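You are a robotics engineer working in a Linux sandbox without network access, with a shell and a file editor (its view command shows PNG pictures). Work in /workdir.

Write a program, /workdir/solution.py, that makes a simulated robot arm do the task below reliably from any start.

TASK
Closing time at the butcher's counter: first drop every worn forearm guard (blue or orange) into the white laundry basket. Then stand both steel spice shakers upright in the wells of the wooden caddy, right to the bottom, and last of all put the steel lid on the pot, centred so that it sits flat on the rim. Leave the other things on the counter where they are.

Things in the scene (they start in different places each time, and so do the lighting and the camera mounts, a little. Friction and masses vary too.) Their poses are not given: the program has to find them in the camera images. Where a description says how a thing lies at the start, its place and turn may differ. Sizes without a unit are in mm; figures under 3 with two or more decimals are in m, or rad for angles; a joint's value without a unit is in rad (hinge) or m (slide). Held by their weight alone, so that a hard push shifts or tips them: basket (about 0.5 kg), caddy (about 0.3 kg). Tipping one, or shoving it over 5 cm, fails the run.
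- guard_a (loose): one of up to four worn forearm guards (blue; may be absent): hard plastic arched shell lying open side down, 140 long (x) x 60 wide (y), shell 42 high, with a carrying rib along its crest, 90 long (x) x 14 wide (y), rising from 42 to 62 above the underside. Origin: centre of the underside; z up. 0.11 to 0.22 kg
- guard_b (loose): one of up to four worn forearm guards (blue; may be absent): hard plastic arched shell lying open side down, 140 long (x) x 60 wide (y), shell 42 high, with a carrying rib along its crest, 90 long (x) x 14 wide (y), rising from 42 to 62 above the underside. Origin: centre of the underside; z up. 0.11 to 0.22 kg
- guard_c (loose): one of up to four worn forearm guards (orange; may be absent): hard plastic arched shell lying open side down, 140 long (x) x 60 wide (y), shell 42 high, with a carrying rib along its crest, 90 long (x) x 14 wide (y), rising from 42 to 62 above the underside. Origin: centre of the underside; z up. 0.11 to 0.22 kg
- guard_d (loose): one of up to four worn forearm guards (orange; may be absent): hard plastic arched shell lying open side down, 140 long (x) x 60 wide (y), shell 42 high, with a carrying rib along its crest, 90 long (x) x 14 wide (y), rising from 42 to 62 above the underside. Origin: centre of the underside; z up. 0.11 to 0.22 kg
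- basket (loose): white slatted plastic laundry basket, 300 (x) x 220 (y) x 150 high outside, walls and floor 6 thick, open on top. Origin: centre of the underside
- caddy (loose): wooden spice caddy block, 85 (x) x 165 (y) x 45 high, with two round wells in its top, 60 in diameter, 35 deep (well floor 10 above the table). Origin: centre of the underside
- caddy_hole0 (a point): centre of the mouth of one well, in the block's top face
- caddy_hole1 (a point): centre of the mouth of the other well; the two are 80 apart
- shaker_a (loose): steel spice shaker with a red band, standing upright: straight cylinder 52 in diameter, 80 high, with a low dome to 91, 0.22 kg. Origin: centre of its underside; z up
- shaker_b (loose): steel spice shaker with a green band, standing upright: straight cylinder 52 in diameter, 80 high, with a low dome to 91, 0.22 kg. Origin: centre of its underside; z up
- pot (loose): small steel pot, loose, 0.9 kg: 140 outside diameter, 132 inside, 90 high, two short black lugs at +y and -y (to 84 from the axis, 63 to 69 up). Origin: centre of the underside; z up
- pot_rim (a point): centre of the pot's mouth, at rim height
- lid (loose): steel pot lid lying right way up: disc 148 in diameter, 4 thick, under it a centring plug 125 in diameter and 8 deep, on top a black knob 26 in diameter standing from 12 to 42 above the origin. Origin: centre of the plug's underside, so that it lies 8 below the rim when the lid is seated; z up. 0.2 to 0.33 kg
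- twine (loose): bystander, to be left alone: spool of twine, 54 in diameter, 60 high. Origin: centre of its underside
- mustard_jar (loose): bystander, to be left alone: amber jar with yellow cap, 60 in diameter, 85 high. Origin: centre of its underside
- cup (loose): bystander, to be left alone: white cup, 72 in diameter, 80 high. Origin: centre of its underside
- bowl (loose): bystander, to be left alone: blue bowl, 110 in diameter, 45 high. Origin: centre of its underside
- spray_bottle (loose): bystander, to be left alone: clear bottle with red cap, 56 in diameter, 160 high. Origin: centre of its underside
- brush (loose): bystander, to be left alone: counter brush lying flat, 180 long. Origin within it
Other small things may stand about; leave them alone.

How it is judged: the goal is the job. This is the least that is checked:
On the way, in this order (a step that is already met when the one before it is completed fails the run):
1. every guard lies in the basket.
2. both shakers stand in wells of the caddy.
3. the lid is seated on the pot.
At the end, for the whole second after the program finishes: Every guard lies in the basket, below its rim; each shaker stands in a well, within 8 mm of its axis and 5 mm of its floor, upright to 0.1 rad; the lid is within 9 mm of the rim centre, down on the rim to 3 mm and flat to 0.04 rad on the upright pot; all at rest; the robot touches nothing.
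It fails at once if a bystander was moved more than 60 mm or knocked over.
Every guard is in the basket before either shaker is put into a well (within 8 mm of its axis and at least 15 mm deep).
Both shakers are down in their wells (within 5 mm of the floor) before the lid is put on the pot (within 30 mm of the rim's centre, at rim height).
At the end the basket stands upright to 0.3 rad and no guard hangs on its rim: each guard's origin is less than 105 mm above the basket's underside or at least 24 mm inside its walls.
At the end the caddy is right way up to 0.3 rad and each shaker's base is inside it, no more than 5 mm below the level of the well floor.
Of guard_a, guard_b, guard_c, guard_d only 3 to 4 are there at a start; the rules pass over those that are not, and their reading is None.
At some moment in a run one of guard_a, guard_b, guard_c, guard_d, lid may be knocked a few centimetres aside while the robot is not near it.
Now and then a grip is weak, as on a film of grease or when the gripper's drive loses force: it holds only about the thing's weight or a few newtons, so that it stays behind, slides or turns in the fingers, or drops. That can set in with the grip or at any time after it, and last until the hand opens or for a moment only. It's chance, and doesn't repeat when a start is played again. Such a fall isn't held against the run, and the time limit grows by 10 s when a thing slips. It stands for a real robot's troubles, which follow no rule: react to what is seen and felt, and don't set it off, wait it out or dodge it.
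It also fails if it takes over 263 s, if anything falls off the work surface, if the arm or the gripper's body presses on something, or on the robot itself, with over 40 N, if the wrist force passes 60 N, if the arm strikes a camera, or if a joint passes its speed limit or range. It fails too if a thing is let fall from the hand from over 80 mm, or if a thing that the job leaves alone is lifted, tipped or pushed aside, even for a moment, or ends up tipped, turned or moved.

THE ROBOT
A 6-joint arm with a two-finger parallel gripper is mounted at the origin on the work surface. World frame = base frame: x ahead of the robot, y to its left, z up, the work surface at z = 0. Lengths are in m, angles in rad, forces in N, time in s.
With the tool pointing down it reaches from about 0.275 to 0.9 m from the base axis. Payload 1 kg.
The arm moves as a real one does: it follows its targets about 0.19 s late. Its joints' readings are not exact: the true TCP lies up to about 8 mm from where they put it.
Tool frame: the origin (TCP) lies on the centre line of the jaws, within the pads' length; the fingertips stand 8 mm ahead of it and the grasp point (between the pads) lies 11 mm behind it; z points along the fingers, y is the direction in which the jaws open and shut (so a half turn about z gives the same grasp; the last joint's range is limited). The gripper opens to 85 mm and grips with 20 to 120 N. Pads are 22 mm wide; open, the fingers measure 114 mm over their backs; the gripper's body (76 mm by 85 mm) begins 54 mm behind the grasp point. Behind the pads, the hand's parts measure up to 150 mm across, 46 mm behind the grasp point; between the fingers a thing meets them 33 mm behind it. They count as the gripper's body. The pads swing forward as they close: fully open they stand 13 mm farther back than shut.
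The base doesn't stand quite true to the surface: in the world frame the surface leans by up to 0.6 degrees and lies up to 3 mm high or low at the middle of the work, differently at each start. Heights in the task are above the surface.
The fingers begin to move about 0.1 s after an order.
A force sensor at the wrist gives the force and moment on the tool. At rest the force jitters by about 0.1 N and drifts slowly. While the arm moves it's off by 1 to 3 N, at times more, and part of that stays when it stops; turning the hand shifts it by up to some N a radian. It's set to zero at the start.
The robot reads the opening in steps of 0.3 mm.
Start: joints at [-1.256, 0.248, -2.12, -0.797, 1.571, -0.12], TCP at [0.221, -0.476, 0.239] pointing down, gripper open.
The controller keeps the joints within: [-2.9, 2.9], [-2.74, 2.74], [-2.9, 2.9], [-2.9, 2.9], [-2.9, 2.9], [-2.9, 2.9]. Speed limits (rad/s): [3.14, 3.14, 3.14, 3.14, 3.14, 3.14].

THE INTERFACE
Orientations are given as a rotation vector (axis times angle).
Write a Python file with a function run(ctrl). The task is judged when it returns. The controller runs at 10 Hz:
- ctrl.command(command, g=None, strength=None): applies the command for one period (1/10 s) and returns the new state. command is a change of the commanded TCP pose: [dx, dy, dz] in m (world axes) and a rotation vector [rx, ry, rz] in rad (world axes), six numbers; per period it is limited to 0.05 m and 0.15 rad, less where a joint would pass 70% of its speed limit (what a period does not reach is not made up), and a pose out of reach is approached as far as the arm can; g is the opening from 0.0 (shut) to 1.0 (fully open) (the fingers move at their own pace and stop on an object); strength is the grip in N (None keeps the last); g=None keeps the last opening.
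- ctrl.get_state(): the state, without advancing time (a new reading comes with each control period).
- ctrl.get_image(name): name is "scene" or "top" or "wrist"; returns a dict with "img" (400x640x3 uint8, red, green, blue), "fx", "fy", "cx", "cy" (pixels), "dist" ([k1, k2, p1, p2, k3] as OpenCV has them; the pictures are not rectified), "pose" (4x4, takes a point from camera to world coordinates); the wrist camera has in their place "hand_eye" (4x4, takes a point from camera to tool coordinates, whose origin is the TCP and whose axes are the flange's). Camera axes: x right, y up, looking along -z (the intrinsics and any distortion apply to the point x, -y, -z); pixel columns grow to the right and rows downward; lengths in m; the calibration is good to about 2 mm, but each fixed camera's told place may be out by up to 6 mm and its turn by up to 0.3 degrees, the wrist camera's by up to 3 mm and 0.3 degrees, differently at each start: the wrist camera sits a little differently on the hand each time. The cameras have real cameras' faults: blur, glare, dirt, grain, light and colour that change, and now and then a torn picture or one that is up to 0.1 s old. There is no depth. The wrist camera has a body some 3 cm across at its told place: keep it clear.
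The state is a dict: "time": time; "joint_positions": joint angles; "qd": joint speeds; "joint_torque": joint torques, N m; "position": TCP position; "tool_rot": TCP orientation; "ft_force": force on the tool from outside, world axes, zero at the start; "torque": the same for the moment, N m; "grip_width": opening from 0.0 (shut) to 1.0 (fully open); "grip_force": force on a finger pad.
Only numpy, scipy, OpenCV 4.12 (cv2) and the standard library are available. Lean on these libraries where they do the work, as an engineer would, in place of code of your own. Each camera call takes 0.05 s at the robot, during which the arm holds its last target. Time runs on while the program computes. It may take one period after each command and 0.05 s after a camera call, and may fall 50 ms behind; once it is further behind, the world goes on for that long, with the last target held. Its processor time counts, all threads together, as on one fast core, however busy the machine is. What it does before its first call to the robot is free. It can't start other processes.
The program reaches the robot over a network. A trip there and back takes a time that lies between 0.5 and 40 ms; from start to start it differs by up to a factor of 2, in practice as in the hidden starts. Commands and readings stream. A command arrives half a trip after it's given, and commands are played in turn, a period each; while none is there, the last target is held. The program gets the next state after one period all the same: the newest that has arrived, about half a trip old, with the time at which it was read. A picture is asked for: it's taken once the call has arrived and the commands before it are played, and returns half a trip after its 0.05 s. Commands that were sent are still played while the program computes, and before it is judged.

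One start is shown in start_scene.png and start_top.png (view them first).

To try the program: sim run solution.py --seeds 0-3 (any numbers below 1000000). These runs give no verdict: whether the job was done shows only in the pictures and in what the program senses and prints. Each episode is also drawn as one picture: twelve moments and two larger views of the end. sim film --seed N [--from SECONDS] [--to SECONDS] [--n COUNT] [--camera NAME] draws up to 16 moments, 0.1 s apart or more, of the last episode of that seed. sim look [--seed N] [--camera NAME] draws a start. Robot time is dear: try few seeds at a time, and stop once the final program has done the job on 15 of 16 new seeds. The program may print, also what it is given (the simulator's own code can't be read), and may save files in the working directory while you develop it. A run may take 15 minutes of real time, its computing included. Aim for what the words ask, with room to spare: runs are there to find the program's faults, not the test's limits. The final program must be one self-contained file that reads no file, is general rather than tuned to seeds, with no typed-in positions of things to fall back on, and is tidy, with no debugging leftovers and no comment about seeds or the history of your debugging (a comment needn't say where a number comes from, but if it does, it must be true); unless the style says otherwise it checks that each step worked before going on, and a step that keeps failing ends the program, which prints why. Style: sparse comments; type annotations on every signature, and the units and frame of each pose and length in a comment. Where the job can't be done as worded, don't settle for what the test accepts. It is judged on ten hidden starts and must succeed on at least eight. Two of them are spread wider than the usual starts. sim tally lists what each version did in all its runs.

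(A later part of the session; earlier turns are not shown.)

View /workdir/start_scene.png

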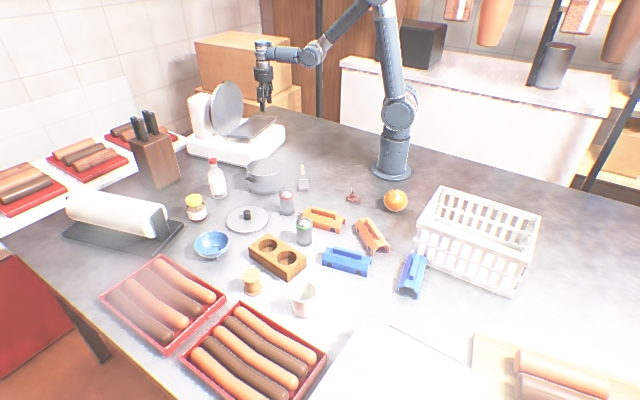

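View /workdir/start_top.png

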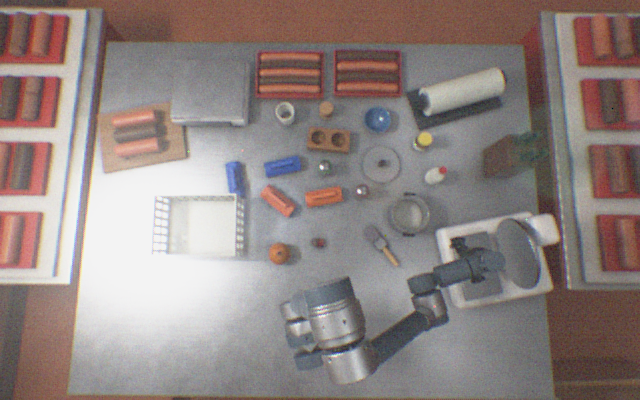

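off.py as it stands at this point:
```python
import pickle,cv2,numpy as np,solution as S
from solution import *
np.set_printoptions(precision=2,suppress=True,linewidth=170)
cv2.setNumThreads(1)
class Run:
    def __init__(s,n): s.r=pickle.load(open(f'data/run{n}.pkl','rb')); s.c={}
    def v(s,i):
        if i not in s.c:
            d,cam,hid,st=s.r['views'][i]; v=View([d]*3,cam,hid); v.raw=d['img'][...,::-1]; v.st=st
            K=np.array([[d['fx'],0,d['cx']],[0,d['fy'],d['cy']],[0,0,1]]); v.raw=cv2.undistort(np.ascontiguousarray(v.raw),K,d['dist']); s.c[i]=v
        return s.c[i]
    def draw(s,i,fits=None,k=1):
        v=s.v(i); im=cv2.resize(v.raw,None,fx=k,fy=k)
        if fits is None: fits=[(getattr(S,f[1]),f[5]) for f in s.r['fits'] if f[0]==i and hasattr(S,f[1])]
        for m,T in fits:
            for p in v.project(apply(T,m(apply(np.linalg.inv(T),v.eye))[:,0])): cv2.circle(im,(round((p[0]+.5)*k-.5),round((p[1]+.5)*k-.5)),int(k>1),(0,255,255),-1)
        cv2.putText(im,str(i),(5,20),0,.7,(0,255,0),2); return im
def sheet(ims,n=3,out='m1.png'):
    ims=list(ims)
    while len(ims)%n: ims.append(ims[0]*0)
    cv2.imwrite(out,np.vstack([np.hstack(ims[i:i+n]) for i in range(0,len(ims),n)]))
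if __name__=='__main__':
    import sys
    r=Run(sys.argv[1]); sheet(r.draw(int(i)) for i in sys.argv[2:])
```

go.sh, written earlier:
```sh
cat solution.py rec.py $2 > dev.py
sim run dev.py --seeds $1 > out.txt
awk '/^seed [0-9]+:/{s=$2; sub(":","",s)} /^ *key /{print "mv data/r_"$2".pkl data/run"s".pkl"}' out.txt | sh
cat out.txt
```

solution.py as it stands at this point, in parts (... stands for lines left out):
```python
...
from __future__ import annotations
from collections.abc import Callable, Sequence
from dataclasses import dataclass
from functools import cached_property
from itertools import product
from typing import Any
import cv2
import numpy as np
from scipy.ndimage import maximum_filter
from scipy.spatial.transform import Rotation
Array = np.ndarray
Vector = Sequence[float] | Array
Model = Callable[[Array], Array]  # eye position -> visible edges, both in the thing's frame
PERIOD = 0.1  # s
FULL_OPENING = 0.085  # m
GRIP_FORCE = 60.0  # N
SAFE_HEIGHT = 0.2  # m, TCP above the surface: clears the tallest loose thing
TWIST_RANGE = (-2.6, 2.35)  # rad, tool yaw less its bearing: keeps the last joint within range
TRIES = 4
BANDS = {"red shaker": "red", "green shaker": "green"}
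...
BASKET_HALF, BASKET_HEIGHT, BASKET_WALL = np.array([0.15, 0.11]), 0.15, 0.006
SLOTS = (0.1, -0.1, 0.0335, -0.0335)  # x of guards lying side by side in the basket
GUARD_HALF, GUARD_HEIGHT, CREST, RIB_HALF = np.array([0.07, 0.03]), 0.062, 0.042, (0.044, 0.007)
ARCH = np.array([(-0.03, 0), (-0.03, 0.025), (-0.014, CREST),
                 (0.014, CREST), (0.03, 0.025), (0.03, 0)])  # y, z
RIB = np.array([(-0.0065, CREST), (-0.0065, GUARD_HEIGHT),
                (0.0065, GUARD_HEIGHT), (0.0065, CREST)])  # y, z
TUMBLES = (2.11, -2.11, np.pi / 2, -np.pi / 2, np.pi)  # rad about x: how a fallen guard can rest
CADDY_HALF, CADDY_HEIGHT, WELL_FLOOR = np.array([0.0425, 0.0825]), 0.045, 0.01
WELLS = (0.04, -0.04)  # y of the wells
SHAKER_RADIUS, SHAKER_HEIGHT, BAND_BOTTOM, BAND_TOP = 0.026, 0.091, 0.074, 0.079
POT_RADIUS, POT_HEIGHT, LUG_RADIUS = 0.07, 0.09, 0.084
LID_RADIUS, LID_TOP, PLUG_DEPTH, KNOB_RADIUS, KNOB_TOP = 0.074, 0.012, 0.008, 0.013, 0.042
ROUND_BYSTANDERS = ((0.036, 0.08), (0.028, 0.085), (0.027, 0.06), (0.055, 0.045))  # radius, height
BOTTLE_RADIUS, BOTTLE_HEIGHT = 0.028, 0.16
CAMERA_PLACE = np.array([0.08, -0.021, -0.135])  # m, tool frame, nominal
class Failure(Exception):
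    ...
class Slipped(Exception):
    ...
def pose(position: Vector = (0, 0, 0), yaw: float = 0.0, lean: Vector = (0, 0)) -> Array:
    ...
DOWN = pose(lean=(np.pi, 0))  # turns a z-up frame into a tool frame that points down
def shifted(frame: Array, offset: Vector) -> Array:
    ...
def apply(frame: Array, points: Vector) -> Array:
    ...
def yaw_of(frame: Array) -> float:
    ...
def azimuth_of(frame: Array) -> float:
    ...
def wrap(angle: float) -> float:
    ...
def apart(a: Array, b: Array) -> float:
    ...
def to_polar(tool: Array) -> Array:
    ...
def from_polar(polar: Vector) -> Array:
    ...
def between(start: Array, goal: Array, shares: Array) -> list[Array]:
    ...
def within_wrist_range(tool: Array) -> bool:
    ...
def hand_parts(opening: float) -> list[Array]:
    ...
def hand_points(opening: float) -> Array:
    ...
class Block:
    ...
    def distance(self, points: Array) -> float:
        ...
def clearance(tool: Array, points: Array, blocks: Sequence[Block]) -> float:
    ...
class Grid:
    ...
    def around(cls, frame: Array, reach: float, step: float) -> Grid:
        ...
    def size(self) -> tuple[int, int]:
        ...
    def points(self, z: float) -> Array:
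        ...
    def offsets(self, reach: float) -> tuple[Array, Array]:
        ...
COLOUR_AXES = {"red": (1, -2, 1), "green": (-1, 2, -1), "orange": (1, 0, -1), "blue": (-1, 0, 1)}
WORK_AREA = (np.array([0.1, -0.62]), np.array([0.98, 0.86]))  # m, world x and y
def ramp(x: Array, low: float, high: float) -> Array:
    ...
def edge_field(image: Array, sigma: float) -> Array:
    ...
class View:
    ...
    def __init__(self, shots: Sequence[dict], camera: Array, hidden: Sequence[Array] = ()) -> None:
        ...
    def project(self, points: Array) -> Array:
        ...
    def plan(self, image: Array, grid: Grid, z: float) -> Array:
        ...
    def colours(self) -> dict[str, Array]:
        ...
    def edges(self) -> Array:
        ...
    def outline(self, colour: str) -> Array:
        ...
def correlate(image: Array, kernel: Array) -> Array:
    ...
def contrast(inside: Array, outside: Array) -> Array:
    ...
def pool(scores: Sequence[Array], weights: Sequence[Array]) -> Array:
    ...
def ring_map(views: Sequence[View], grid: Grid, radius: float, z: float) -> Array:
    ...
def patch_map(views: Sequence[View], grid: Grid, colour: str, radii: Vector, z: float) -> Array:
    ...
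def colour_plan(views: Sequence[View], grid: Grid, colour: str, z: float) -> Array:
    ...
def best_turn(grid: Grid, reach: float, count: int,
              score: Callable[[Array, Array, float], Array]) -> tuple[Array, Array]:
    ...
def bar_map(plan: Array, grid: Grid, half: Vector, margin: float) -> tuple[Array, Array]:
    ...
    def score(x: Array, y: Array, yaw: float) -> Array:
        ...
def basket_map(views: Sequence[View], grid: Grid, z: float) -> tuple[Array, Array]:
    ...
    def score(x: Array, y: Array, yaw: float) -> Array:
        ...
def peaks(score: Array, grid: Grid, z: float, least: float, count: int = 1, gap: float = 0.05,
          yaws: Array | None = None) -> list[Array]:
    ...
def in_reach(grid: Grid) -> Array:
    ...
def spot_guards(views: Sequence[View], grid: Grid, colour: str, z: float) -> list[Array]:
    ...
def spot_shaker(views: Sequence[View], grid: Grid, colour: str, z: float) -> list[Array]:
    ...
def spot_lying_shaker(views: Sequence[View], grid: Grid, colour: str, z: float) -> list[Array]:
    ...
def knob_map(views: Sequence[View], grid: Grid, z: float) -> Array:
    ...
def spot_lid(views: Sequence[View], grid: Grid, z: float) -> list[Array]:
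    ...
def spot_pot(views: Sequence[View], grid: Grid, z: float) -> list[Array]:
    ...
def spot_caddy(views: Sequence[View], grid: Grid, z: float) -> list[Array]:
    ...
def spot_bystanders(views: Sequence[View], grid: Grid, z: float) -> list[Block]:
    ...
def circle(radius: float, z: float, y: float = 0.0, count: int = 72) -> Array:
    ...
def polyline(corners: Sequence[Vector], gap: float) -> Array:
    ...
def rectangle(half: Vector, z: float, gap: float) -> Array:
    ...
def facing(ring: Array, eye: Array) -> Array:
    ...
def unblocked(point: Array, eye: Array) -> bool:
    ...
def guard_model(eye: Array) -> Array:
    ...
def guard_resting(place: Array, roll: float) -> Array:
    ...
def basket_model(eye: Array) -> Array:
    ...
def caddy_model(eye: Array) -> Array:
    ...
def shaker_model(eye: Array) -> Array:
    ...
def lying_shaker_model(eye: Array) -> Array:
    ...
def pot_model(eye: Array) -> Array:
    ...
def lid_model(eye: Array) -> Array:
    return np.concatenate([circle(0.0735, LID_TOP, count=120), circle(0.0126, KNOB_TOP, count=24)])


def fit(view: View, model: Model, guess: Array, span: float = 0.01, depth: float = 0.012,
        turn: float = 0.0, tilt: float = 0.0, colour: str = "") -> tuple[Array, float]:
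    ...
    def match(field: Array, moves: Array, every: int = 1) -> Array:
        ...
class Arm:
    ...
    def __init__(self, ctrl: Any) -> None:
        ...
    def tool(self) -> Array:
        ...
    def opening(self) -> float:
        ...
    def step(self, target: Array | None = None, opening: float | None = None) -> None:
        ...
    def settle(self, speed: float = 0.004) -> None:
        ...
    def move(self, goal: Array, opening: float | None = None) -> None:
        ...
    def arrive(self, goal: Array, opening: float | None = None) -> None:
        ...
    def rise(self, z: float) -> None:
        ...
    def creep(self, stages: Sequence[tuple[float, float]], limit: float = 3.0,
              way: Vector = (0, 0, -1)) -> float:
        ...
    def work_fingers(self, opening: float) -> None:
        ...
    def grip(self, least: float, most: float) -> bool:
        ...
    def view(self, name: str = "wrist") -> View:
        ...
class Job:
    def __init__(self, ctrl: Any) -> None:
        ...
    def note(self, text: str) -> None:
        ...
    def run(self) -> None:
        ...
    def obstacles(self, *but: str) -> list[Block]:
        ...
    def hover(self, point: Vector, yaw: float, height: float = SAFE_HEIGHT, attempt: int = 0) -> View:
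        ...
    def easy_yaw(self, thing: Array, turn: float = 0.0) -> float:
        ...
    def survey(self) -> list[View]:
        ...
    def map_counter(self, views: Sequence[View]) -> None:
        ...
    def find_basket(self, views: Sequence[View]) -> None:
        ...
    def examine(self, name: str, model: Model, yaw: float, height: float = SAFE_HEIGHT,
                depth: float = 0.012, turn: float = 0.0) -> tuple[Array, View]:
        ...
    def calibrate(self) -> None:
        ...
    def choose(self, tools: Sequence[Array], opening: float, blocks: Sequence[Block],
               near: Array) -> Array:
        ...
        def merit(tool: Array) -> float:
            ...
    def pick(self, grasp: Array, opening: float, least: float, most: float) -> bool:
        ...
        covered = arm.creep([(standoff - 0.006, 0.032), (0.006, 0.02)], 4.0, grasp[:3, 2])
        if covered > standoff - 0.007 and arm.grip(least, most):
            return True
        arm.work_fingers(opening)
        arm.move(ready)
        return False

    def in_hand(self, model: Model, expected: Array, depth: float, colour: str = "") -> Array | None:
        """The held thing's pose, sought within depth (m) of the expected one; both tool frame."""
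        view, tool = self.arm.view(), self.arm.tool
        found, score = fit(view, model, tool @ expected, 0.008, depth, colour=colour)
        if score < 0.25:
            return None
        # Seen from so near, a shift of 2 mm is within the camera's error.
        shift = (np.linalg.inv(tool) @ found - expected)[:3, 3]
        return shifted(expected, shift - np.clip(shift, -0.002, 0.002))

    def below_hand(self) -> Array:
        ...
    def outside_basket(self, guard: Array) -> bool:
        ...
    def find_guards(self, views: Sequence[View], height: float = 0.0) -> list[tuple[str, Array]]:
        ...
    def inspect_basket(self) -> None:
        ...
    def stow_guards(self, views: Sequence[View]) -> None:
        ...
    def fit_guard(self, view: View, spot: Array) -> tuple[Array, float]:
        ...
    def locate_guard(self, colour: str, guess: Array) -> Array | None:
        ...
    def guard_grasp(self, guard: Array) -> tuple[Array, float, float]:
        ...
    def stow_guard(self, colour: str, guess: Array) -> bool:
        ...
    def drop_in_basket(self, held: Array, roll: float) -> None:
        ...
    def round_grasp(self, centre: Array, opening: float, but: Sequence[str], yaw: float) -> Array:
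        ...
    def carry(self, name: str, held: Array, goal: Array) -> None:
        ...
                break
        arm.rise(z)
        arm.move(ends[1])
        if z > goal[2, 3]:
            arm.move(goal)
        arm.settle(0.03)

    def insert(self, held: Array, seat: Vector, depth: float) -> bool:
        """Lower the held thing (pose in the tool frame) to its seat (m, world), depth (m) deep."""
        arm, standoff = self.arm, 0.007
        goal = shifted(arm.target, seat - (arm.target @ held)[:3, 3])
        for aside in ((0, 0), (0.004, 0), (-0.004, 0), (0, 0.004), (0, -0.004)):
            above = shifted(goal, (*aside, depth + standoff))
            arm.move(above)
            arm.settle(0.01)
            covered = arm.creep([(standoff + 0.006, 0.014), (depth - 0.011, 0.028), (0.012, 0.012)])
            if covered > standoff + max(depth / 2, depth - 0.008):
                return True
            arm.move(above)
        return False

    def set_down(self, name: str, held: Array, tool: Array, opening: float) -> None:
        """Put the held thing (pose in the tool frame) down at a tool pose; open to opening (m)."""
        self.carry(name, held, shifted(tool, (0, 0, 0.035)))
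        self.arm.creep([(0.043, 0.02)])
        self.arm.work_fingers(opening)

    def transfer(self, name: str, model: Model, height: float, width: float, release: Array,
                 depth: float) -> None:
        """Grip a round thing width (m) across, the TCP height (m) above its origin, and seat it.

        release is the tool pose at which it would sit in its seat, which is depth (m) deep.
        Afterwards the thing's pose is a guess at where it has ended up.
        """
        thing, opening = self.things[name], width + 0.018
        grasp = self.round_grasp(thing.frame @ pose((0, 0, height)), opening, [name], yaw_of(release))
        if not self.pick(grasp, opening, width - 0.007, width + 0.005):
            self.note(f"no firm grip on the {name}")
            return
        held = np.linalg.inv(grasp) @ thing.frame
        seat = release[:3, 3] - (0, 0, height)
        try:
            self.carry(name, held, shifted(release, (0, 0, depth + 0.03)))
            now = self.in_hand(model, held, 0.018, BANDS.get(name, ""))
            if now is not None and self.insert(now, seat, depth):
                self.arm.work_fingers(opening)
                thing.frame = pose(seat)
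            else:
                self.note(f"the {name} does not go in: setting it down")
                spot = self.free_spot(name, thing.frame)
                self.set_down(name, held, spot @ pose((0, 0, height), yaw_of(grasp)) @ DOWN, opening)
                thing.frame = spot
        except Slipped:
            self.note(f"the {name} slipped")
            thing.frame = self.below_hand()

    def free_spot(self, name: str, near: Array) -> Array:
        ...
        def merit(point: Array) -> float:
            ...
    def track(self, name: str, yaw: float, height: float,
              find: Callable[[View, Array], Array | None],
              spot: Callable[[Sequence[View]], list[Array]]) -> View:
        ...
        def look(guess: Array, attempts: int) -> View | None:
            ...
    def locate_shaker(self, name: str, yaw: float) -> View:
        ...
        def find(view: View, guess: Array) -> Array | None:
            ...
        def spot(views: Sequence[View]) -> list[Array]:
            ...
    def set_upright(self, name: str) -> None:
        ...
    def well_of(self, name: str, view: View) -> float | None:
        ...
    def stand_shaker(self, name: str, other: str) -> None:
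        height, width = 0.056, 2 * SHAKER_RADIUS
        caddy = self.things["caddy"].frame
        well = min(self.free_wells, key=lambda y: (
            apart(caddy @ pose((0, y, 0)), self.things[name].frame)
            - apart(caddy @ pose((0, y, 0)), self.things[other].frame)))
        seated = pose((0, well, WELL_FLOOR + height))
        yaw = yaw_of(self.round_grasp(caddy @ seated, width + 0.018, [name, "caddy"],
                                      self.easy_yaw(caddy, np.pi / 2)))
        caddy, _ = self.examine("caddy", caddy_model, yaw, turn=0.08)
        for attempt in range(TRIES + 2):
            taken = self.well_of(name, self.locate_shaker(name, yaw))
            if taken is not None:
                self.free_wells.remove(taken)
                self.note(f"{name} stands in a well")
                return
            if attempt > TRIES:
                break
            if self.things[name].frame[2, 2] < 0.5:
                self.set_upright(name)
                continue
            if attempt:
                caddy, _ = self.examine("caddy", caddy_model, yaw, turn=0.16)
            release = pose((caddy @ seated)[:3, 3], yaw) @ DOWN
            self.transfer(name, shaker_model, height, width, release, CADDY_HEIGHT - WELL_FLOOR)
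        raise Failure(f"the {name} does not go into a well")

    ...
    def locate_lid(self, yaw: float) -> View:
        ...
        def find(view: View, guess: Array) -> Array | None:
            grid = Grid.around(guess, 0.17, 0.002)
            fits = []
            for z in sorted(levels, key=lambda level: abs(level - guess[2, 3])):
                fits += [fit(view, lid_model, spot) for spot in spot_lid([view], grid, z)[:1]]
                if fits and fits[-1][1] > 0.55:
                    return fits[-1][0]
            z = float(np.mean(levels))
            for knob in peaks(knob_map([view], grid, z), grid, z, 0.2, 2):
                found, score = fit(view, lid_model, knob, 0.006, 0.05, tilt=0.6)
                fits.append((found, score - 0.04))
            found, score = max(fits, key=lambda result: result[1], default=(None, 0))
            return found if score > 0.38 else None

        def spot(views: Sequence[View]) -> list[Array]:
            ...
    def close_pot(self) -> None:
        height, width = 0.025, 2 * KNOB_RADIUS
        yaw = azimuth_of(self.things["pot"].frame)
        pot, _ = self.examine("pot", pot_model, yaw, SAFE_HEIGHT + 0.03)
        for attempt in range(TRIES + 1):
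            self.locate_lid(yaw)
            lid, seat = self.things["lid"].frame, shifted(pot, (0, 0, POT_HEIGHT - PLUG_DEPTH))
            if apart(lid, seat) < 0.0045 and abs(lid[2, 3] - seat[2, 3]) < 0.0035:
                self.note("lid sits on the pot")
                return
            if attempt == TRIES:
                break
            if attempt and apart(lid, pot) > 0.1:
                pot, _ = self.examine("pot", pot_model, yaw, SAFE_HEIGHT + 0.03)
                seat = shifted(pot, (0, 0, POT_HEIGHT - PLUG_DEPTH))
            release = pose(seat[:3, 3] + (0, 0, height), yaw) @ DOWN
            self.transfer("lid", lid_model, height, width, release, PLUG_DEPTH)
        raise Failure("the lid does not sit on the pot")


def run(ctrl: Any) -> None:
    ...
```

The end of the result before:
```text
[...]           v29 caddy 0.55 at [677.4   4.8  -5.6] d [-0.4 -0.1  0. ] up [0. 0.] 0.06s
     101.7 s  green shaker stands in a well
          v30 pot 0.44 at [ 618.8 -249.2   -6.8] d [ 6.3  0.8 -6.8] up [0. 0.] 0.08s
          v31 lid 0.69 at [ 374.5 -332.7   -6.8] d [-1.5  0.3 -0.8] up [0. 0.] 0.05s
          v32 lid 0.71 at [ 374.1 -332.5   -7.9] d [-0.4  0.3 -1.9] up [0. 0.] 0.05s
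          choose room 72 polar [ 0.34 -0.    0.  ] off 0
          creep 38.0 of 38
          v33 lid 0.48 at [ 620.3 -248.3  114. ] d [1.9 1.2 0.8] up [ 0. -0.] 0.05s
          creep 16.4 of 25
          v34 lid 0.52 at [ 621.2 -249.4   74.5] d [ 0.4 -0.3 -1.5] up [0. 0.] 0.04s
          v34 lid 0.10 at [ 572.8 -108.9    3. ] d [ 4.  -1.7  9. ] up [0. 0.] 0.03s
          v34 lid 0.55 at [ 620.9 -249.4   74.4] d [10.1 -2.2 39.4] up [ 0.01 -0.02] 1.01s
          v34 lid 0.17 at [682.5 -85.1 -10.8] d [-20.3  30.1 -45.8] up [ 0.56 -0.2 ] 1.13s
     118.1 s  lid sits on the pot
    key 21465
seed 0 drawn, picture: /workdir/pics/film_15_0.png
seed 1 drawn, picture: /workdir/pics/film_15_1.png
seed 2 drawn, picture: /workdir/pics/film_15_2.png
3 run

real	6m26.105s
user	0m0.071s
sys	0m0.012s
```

```bash
cd /workdir; python3 - <<'E'
from off import *
a,b,c=Run(0),Run(1),Run(2)
sheet([a.draw(24,k=2)[300:,400:1040],b.draw(25,k=2)[300:,400:1040],b.draw(29,k=2)[300:,400:1040],c.draw(28,k=2)[300:,400:1040],cv2.resize(a.draw(33),(640,500)),cv2.resize(c.draw(34),(640,500))])
E
```

View /workdir/m1.png

View /workdir/pics/film_15_0.png

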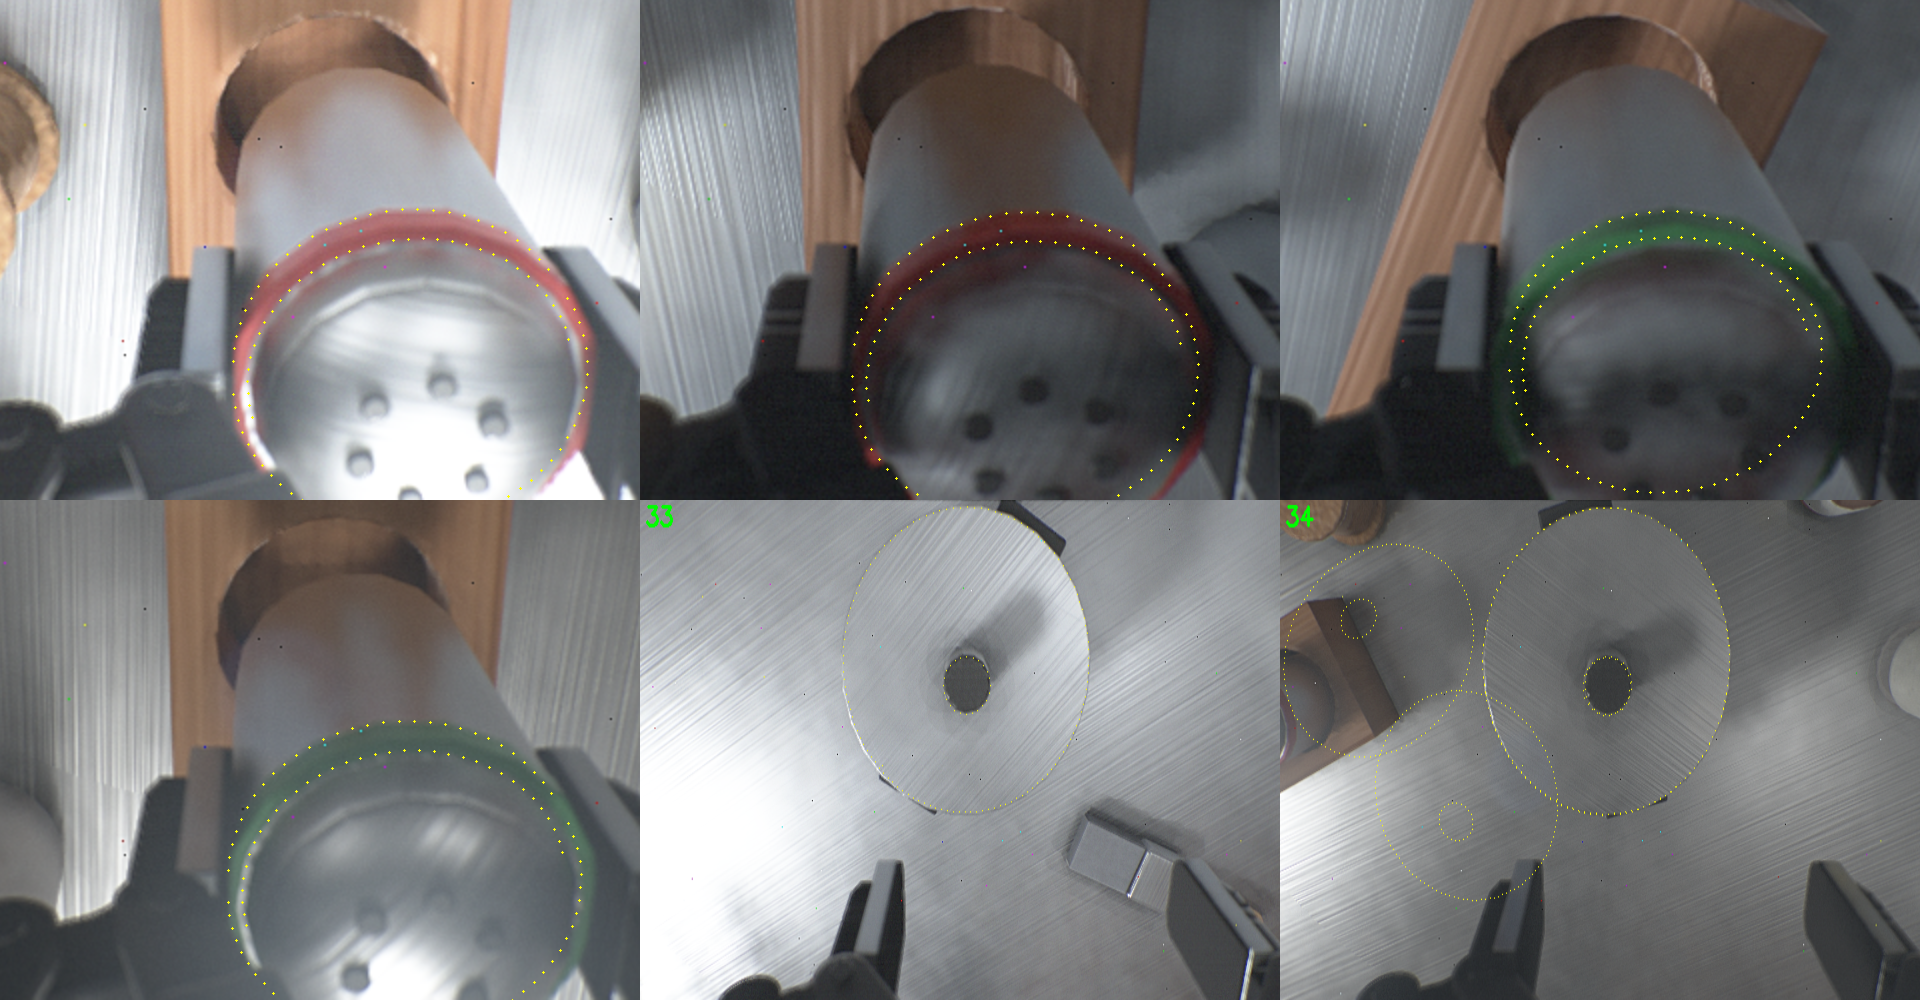

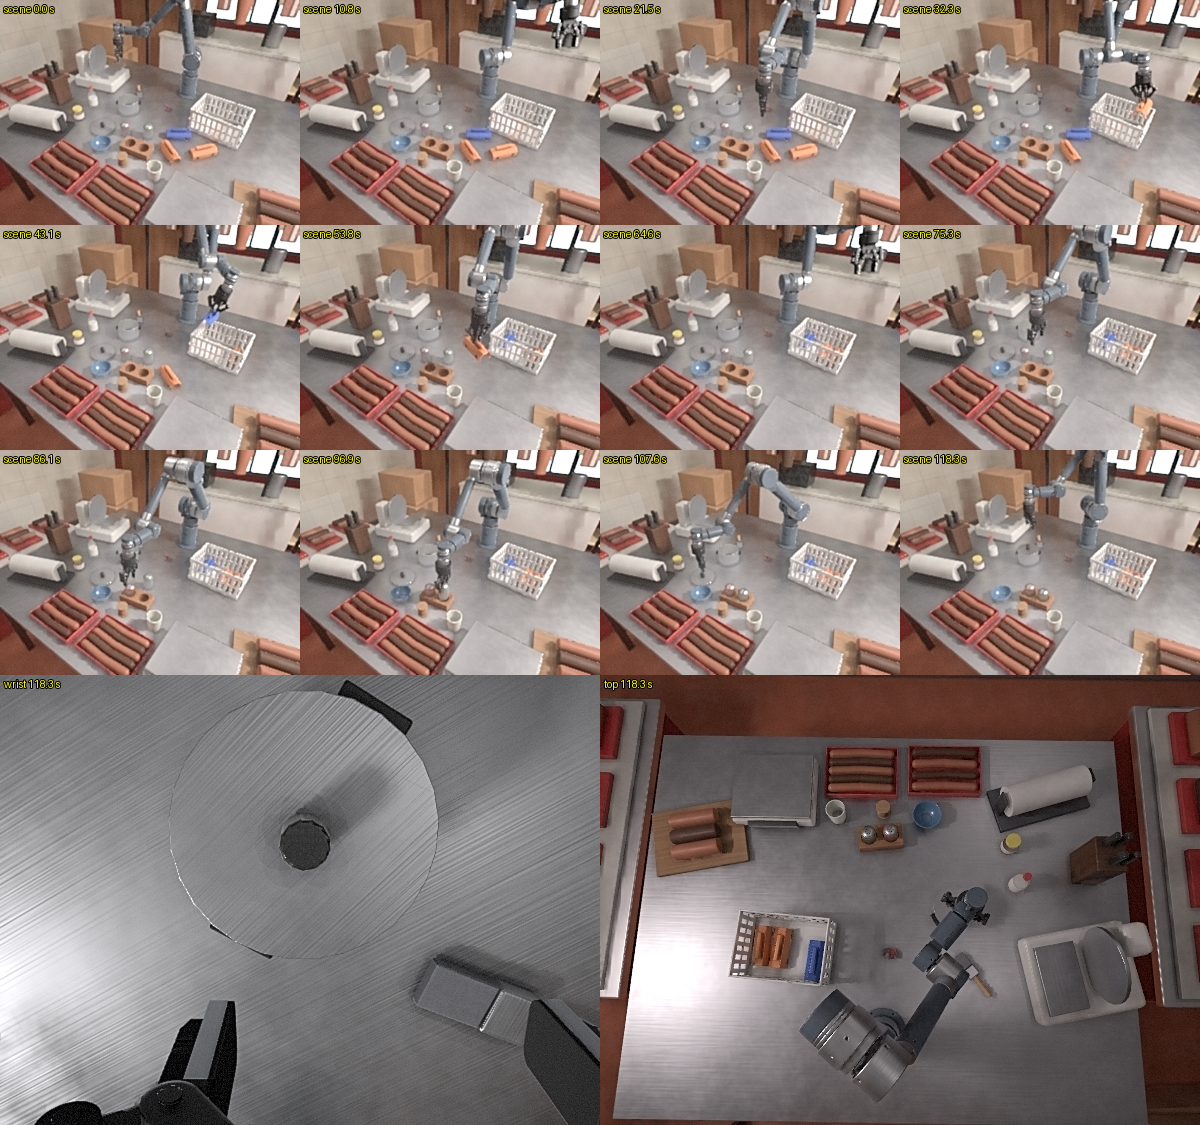

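```bash
cd /workdir; cat > ed.py <<'E'
s=open('solution.py').read()
def rep(a,b):
    global s
    assert s.count(a)==1,(s.count(a),a)
    s=s.replace(a,b)
def block(start,end,new):
    global s
    i=s.index(start); j=s.index(end,i); s=s[:i]+new+s[j:]
def save(): open('solution.py','w').write(s)
E
python3 - <<'E'
from ed import *
block('    def insert(','    def set_down','''    def insert(self, goal: Array, depth: float) -> bool:
        """Feel the way down to a tool pose at which the held thing sits depth (m) deep in its seat."""
        arm = self.arm
        for aside in ((0, 0), (0.004, 0), (-0.004, 0), (0, 0.004), (0, -0.004)):
            standoff = arm.target[2, 3] - goal[2, 3] - depth
            arm.move(shifted(goal, (*aside, depth + standoff)))
            arm.settle(0.01)
            covered = arm.creep([(standoff - 0.005, 0.025), (0.011, 0.014),
                                 (depth - 0.011, 0.025), (0.012, 0.012)])
            if covered > standoff + min(depth / 2, 0.007):
                return True
            arm.rise(arm.target[2, 3] + 0.006)
        return False

''')
rep('''    def transfer(self, name: str, model: Model, height: float, width: float, release: Array,
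                 depth: float) -> None:''','''    def transfer(self, name: str, height: float, width: float, release: Array, depth: float,
                 model: Model | None = None) -> None:''')
rep('''        Afterwards the thing's pose''','''        Given a model, the thing is measured again in the hand.
        Afterwards the thing's pose''')
rep('''            now = self.in_hand(model, held, 0.018, BANDS.get(name, ""))
            if now is not None and self.insert(now, seat, depth):
''','''            now = self.in_hand(model, held, 0.018) if model else None
            goal = release if now is None else shifted(release, seat - (release @ now)[:3, 3])
            if self.insert(goal, depth):
''')
rep('''expected: Array, depth: float, colour: str = "")''','''expected: Array, depth: float)''')
rep("0.008, depth, colour=colour)\n        if score < 0.25","0.008, depth)\n        if score < 0.3")
rep("self.transfer(name, shaker_model, height,","self.transfer(name, height,")
rep('self.transfer("lid", lid_model, height, width, release, PLUG_DEPTH)','self.transfer("lid", height, width, release, PLUG_DEPTH, lid_model)')
rep("circle(0.0735,","circle(0.0732,")
rep("fits[-1][1] > 0.55","fits[-1][1] > 0.48")
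rep("abs(lid[2, 3] - seat[2, 3]) < 0.0035","-0.01 < lid[2, 3] - seat[2, 3] < 0.003")
save()
E
cat > hook1.py <<'E'
# drop each kind of thing once, in mid-carry
_done={}
_st2=Arm.step
def _step2(self,target=None,opening=None):
    w=self.held_width
    if w and target is not None:
        kind='guard' if w<.018 else 'lid' if w<.03 else 'shaker'
        if not hasattr(self,'p0') or self.p0 is None: self.p0=target[:2,3].copy()
        if np.linalg.norm(target[:2,3]-self.p0)>.03 and _done.get(kind,0)<(2 if kind=='guard' else 1):
            _done[kind]=_done.get(kind,0)+1; print('   DROP',kind,self.state['time'],self.state['position'])
            self.held_width=None; _st2(self,target,w+.03); _st2(self); _st2(self); self.p0=None; raise Slipped
    if not w: self.p0=None
    _st2(self,target,opening)
Arm.step=_step2
E
time bash go.sh 1 hook1.py
```

```text
seed 1: ran (194.78 s, 12.7 s of it while the program computed)
  peaks (forces smoothed over 0.04 s; joint_speed as a share of its limit): {'wrist_N': 9.19, 'joint_speed': 0.56}
  printed:
       by [((483, -522), 160), ((780, 133), 80), ((652, -395), 80), ((568, 785), 80), ((652, -402), 85), ((660, -410), 60), ((775, -130), 60), ((268, -15), 60), ((775, -260), 45), ((722, -272), 45)]
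          v7 caddy 0.61 at [ 645.6 -165.7   -7.5] d [ 3.1 -4.4 -7.5] up [0. 0.] 0.34s
          v8 caddy 0.63 at [ 646.1 -162.6   -7.1] d [0.5 3.1 0.4] up [0. 0.] 0.34s
      20.9 s  cal [ 1.599 -0.132  0.   ] surf -7.3
          v9 basket 0.66 at [340.4 376.8  -5.2] d [ 4.4 -3.2 -5.2] up [0. 0.] 0.26s
      24.4 s  cover [0. 0. 0. 0.]
          v10 guard 0.66 at [490.8 152.4  -5.8] d [-1.2 -1.6  1.5] up [0. 0.] 0.20s
          choose room 32 polar [-2.06  0.    0.  ] off 0
          creep 38.0 of 38
       DROP guard 32.15 [0.489 0.156 0.246]
      32.5 s  the orange guard slipped
          v11 guard 0.67 at [480.6 193.3  -5.4] d [-1.2 -2.2  1.9] up [0. 0.] 0.19s
          choose room 18 polar [-1.87 -0.01  0.12] off 12
          creep 38.0 of 38
      38.3 s  the orange guard slipped
          v13 guard 0.65 at [450.7 231.   -4.3] d [0.6 3.5 3. ] up [0. 0.] 0.20s
          choose room -5 polar [0.92 0.3  0.18] off 25
          creep 38.0 of 38
       DROP guard 49.6 [0.444 0.215 0.248]
      49.9 s  the orange guard slipped
          v14 basket 0.65 at [331.1 380.2  -5.2] d [-9.4  3.4  0. ] up [0. 0.] 0.30s
      53.2 s  cover [0. 0. 0. 0.]
          v16 guard 0.35 at [591.  274.8   1.7] d [-8.8 -2.6  9. ] up [0. 0.] 0.22s
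          v16 guard 0.29 at [590.2 278.5  34.7] d [2.5 8.1 3.4] up [0.75 0.41] 0.23s
          v16 guard 0.58 at [614.9 290.9  30.2] d [ 3.1  6.6 -1.1] up [-0.76 -0.4 ] 0.21s
          v16 guard 0.28 at [583.7 271.4  12.6] d [  2.2   4.6 -10.1] up [0.89 0.46] 0.15s
          v16 guard 0.39 at [618.7 294.4  29.1] d [0.8 6.6 6.4] up [-0.88 -0.47] 0.14s
          v16 guard 0.30 at [595.4 278.8  64.8] d [-4.3  1.4 10.1] up [0. 0.] 0.24s
          v16 guard 0.38 at [579.1 263.4 -19.1] d [-20.6 -13.9 -21.8] up [0.41 0.22] 2.13s
          choose room 25 polar [ 1.64  0.25 -0.48] off 12
          creep 38.0 of 38
       DROP shaker 66.25 [0.595 0.269 0.235]
      66.5 s  the orange guard slipped
          v17 guard 0.61 at [612.8 103.7  -6.6] d [2.8 0.7 0.7] up [0. 0.] 0.21s
          choose room 27 polar [ 0.3 -0.  -0. ] off 0
          creep 38.0 of 38
          v18 guard 0.48 at [354.3 477.8 194. ] d [ 1.4  0.1 -1.5] up [-0.05 -0.24] 0.05s
      79.2 s  blue guard dropped into the basket
          v19 guard 0.63 at [ 487.2 -129.7   -5.4] d [4.2 0.3 1.9] up [0. 0.] 0.19s
          choose room 35 polar [ 0.04 -0.    0.  ] off 0
          creep 38.0 of 38
      86.4 s  the blue guard slipped
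          v20 guard 0.63 at [ 487.2 -129.    -5.1] d [4.2 0.1 2.3] up [0. 0.] 0.19s
          choose room 35 polar [ 0.04 -0.    0.  ] off 0
          creep 38.0 of 38
          v21 guard 0.43 at [311.3 282.  195.6] d [ 1.3 -0.1  0.4] up [0.05 0.24] 0.08s
      97.6 s  blue guard dropped into the basket
          v22 basket 0.67 at [331.3 380.   -5.2] d [ 0.2 -0.1  0. ] up [0. 0.] 0.20s
      99.5 s  cover [0.98 0.91 0.   0.07]
          v28 guard 0.30 at [508.6 255.5 -23.4] d [ -4.4   1.5 -16.1] up [0. 0.] 0.15s
          v28 guard 0.50 at [493.8 256.7  34.3] d [-5.4  0.9  3. ] up [ 0.85 -0.09] 0.13s
          v28 guard 0.34 at [517.6 256.7  21.5] d [-9.2  4.5 -9.8] up [-0.85  0.09] 0.13s
          v28 guard 0.30 at [483.8 256.4  29.8] d [-8.4 -0.3  7.1] up [ 1.  -0.1] 0.09s
          v28 guard 0.33 at [535.8 251.8   8.5] d [  2.    0.6 -14.2] up [-0.99  0.1 ] 0.09s
          v28 guard 0.25 at [500.8 255.6  67.8] d [-12.2   1.6  13.1] up [ 0. -0.] 0.16s
          v28 guard 0.36 at [537.4 255.6 -16.8] d [ 24.4   1.6 -19.5] up [-0.34 -0.13] 1.64s
          choose room 66 polar [1.02 0.05 0.54] off 0
          creep 38.0 of 38
          v29 guard 0.46 at [335.3 394.6 206.7] d [  1.2   2.4 -11.3] up [0.21 0.98] 0.07s
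          creep 75.0 of 75
     126.6 s  orange guard dropped into the basket
          v30 basket 0.64 at [331.9 378.4  -5.2] d [ 0.6 -1.6  0. ] up [0. 0.] 0.16s
     128.4 s  cover [0.98 0.92 0.87 0.06]
     138.1 s  no guard is left outside the basket
          choose room 35 polar [-1.51  0.    0.  ] off 0
          v36 caddy 0.64 at [ 646.9 -163.3   -9.7] d [ 0.8 -0.7 -2.6] up [0. 0.] 0.24s
          v37 shaker 0.71 at [650.9  -5.2  -6.6] d [ -0.1   3.8 -14.2] up [0. 0.] 0.04s
          choose room 21 polar [-1.86  0.    0.  ] off 0
          creep 38.0 of 38
          creep 61.0 of 72
          v38 shaker 0.71 at [ 652.3 -124.     4. ] d [ 0.6  1.7 -3.7] up [0. 0.] 0.03s
          v38 caddy 0.52 at [ 646.6 -164.5   -9.7] d [-0.4 -1.1  0. ] up [0. 0.] 0.02s
     154.1 s  red shaker stands in a well
          choose room 20 polar [-1.03 -0.    0.  ] off 0
          v39 caddy 0.51 at [ 646.3 -164.5   -7.5] d [-0.6 -1.2  2.3] up [0. 0.] 0.23s
          v40 shaker 0.71 at [566.7 -44.9  -6.9] d [ -0.3   3.6 -14.6] up [0. 0.] 0.03s
          choose room 32 polar [-1.26 -0.    0.  ] off 0
          creep 38.0 of 38
          creep 65.0 of 72
          v41 shaker 0.72 at [ 642.1 -204.8    2.8] d [ 0.4  1.5 -4.9] up [0. 0.] 0.03s
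          v41 caddy 0.47 at [ 646.2 -164.2   -7.5] d [-0.1  0.4  0. ] up [0. 0.] 0.03s
     169.7 s  green shaker stands in a well
          v42 pot 0.56 at [ 322.3 -278.2   -3.8] d [ 2.3 -0.7 -3.8] up [0. 0.] 0.10s
          v43 lid 0.72 at [ 507.8 -384.    -3.9] d [ 0.8 -0.5  3.4] up [0. 0.] 0.05s
          choose room 51 polar [-0.07 -0.    0.  ] off 0
          creep 38.0 of 38
       DROP lid 178.45 [ 0.506 -0.383  0.14 ]
     178.8 s  the lid slipped
          v44 lid 0.73 at [ 464.2 -363.5   -3.2] d [ 1.3 -0.6  4.1] up [0. 0.] 0.05s
          v45 pot 0.56 at [ 322.5 -278.3   -3.4] d [ 0.2 -0.1  0.4] up [0. 0.] 0.06s
          choose room 42 polar [-0.05 -0.    0.  ] off 0
          creep 38.0 of 38
          v46 lid 0.52 at [ 324.7 -279.9  116. ] d [ 1.9 -1.5 -0.8] up [-0.  0.] 0.04s
          creep 35.5 of 48
          v47 lid 0.57 at [ 322.9 -278.9   78.1] d [ 0.4 -0.6  3.4] up [0. 0.] 0.06s
     193.4 s  lid sits on the pot
    key 23096
seed 1 drawn, picture: /workdir/pics/film_16_1.png
1 run

real	5m27.798s
user	0m0.053s
sys	0m0.028s
```

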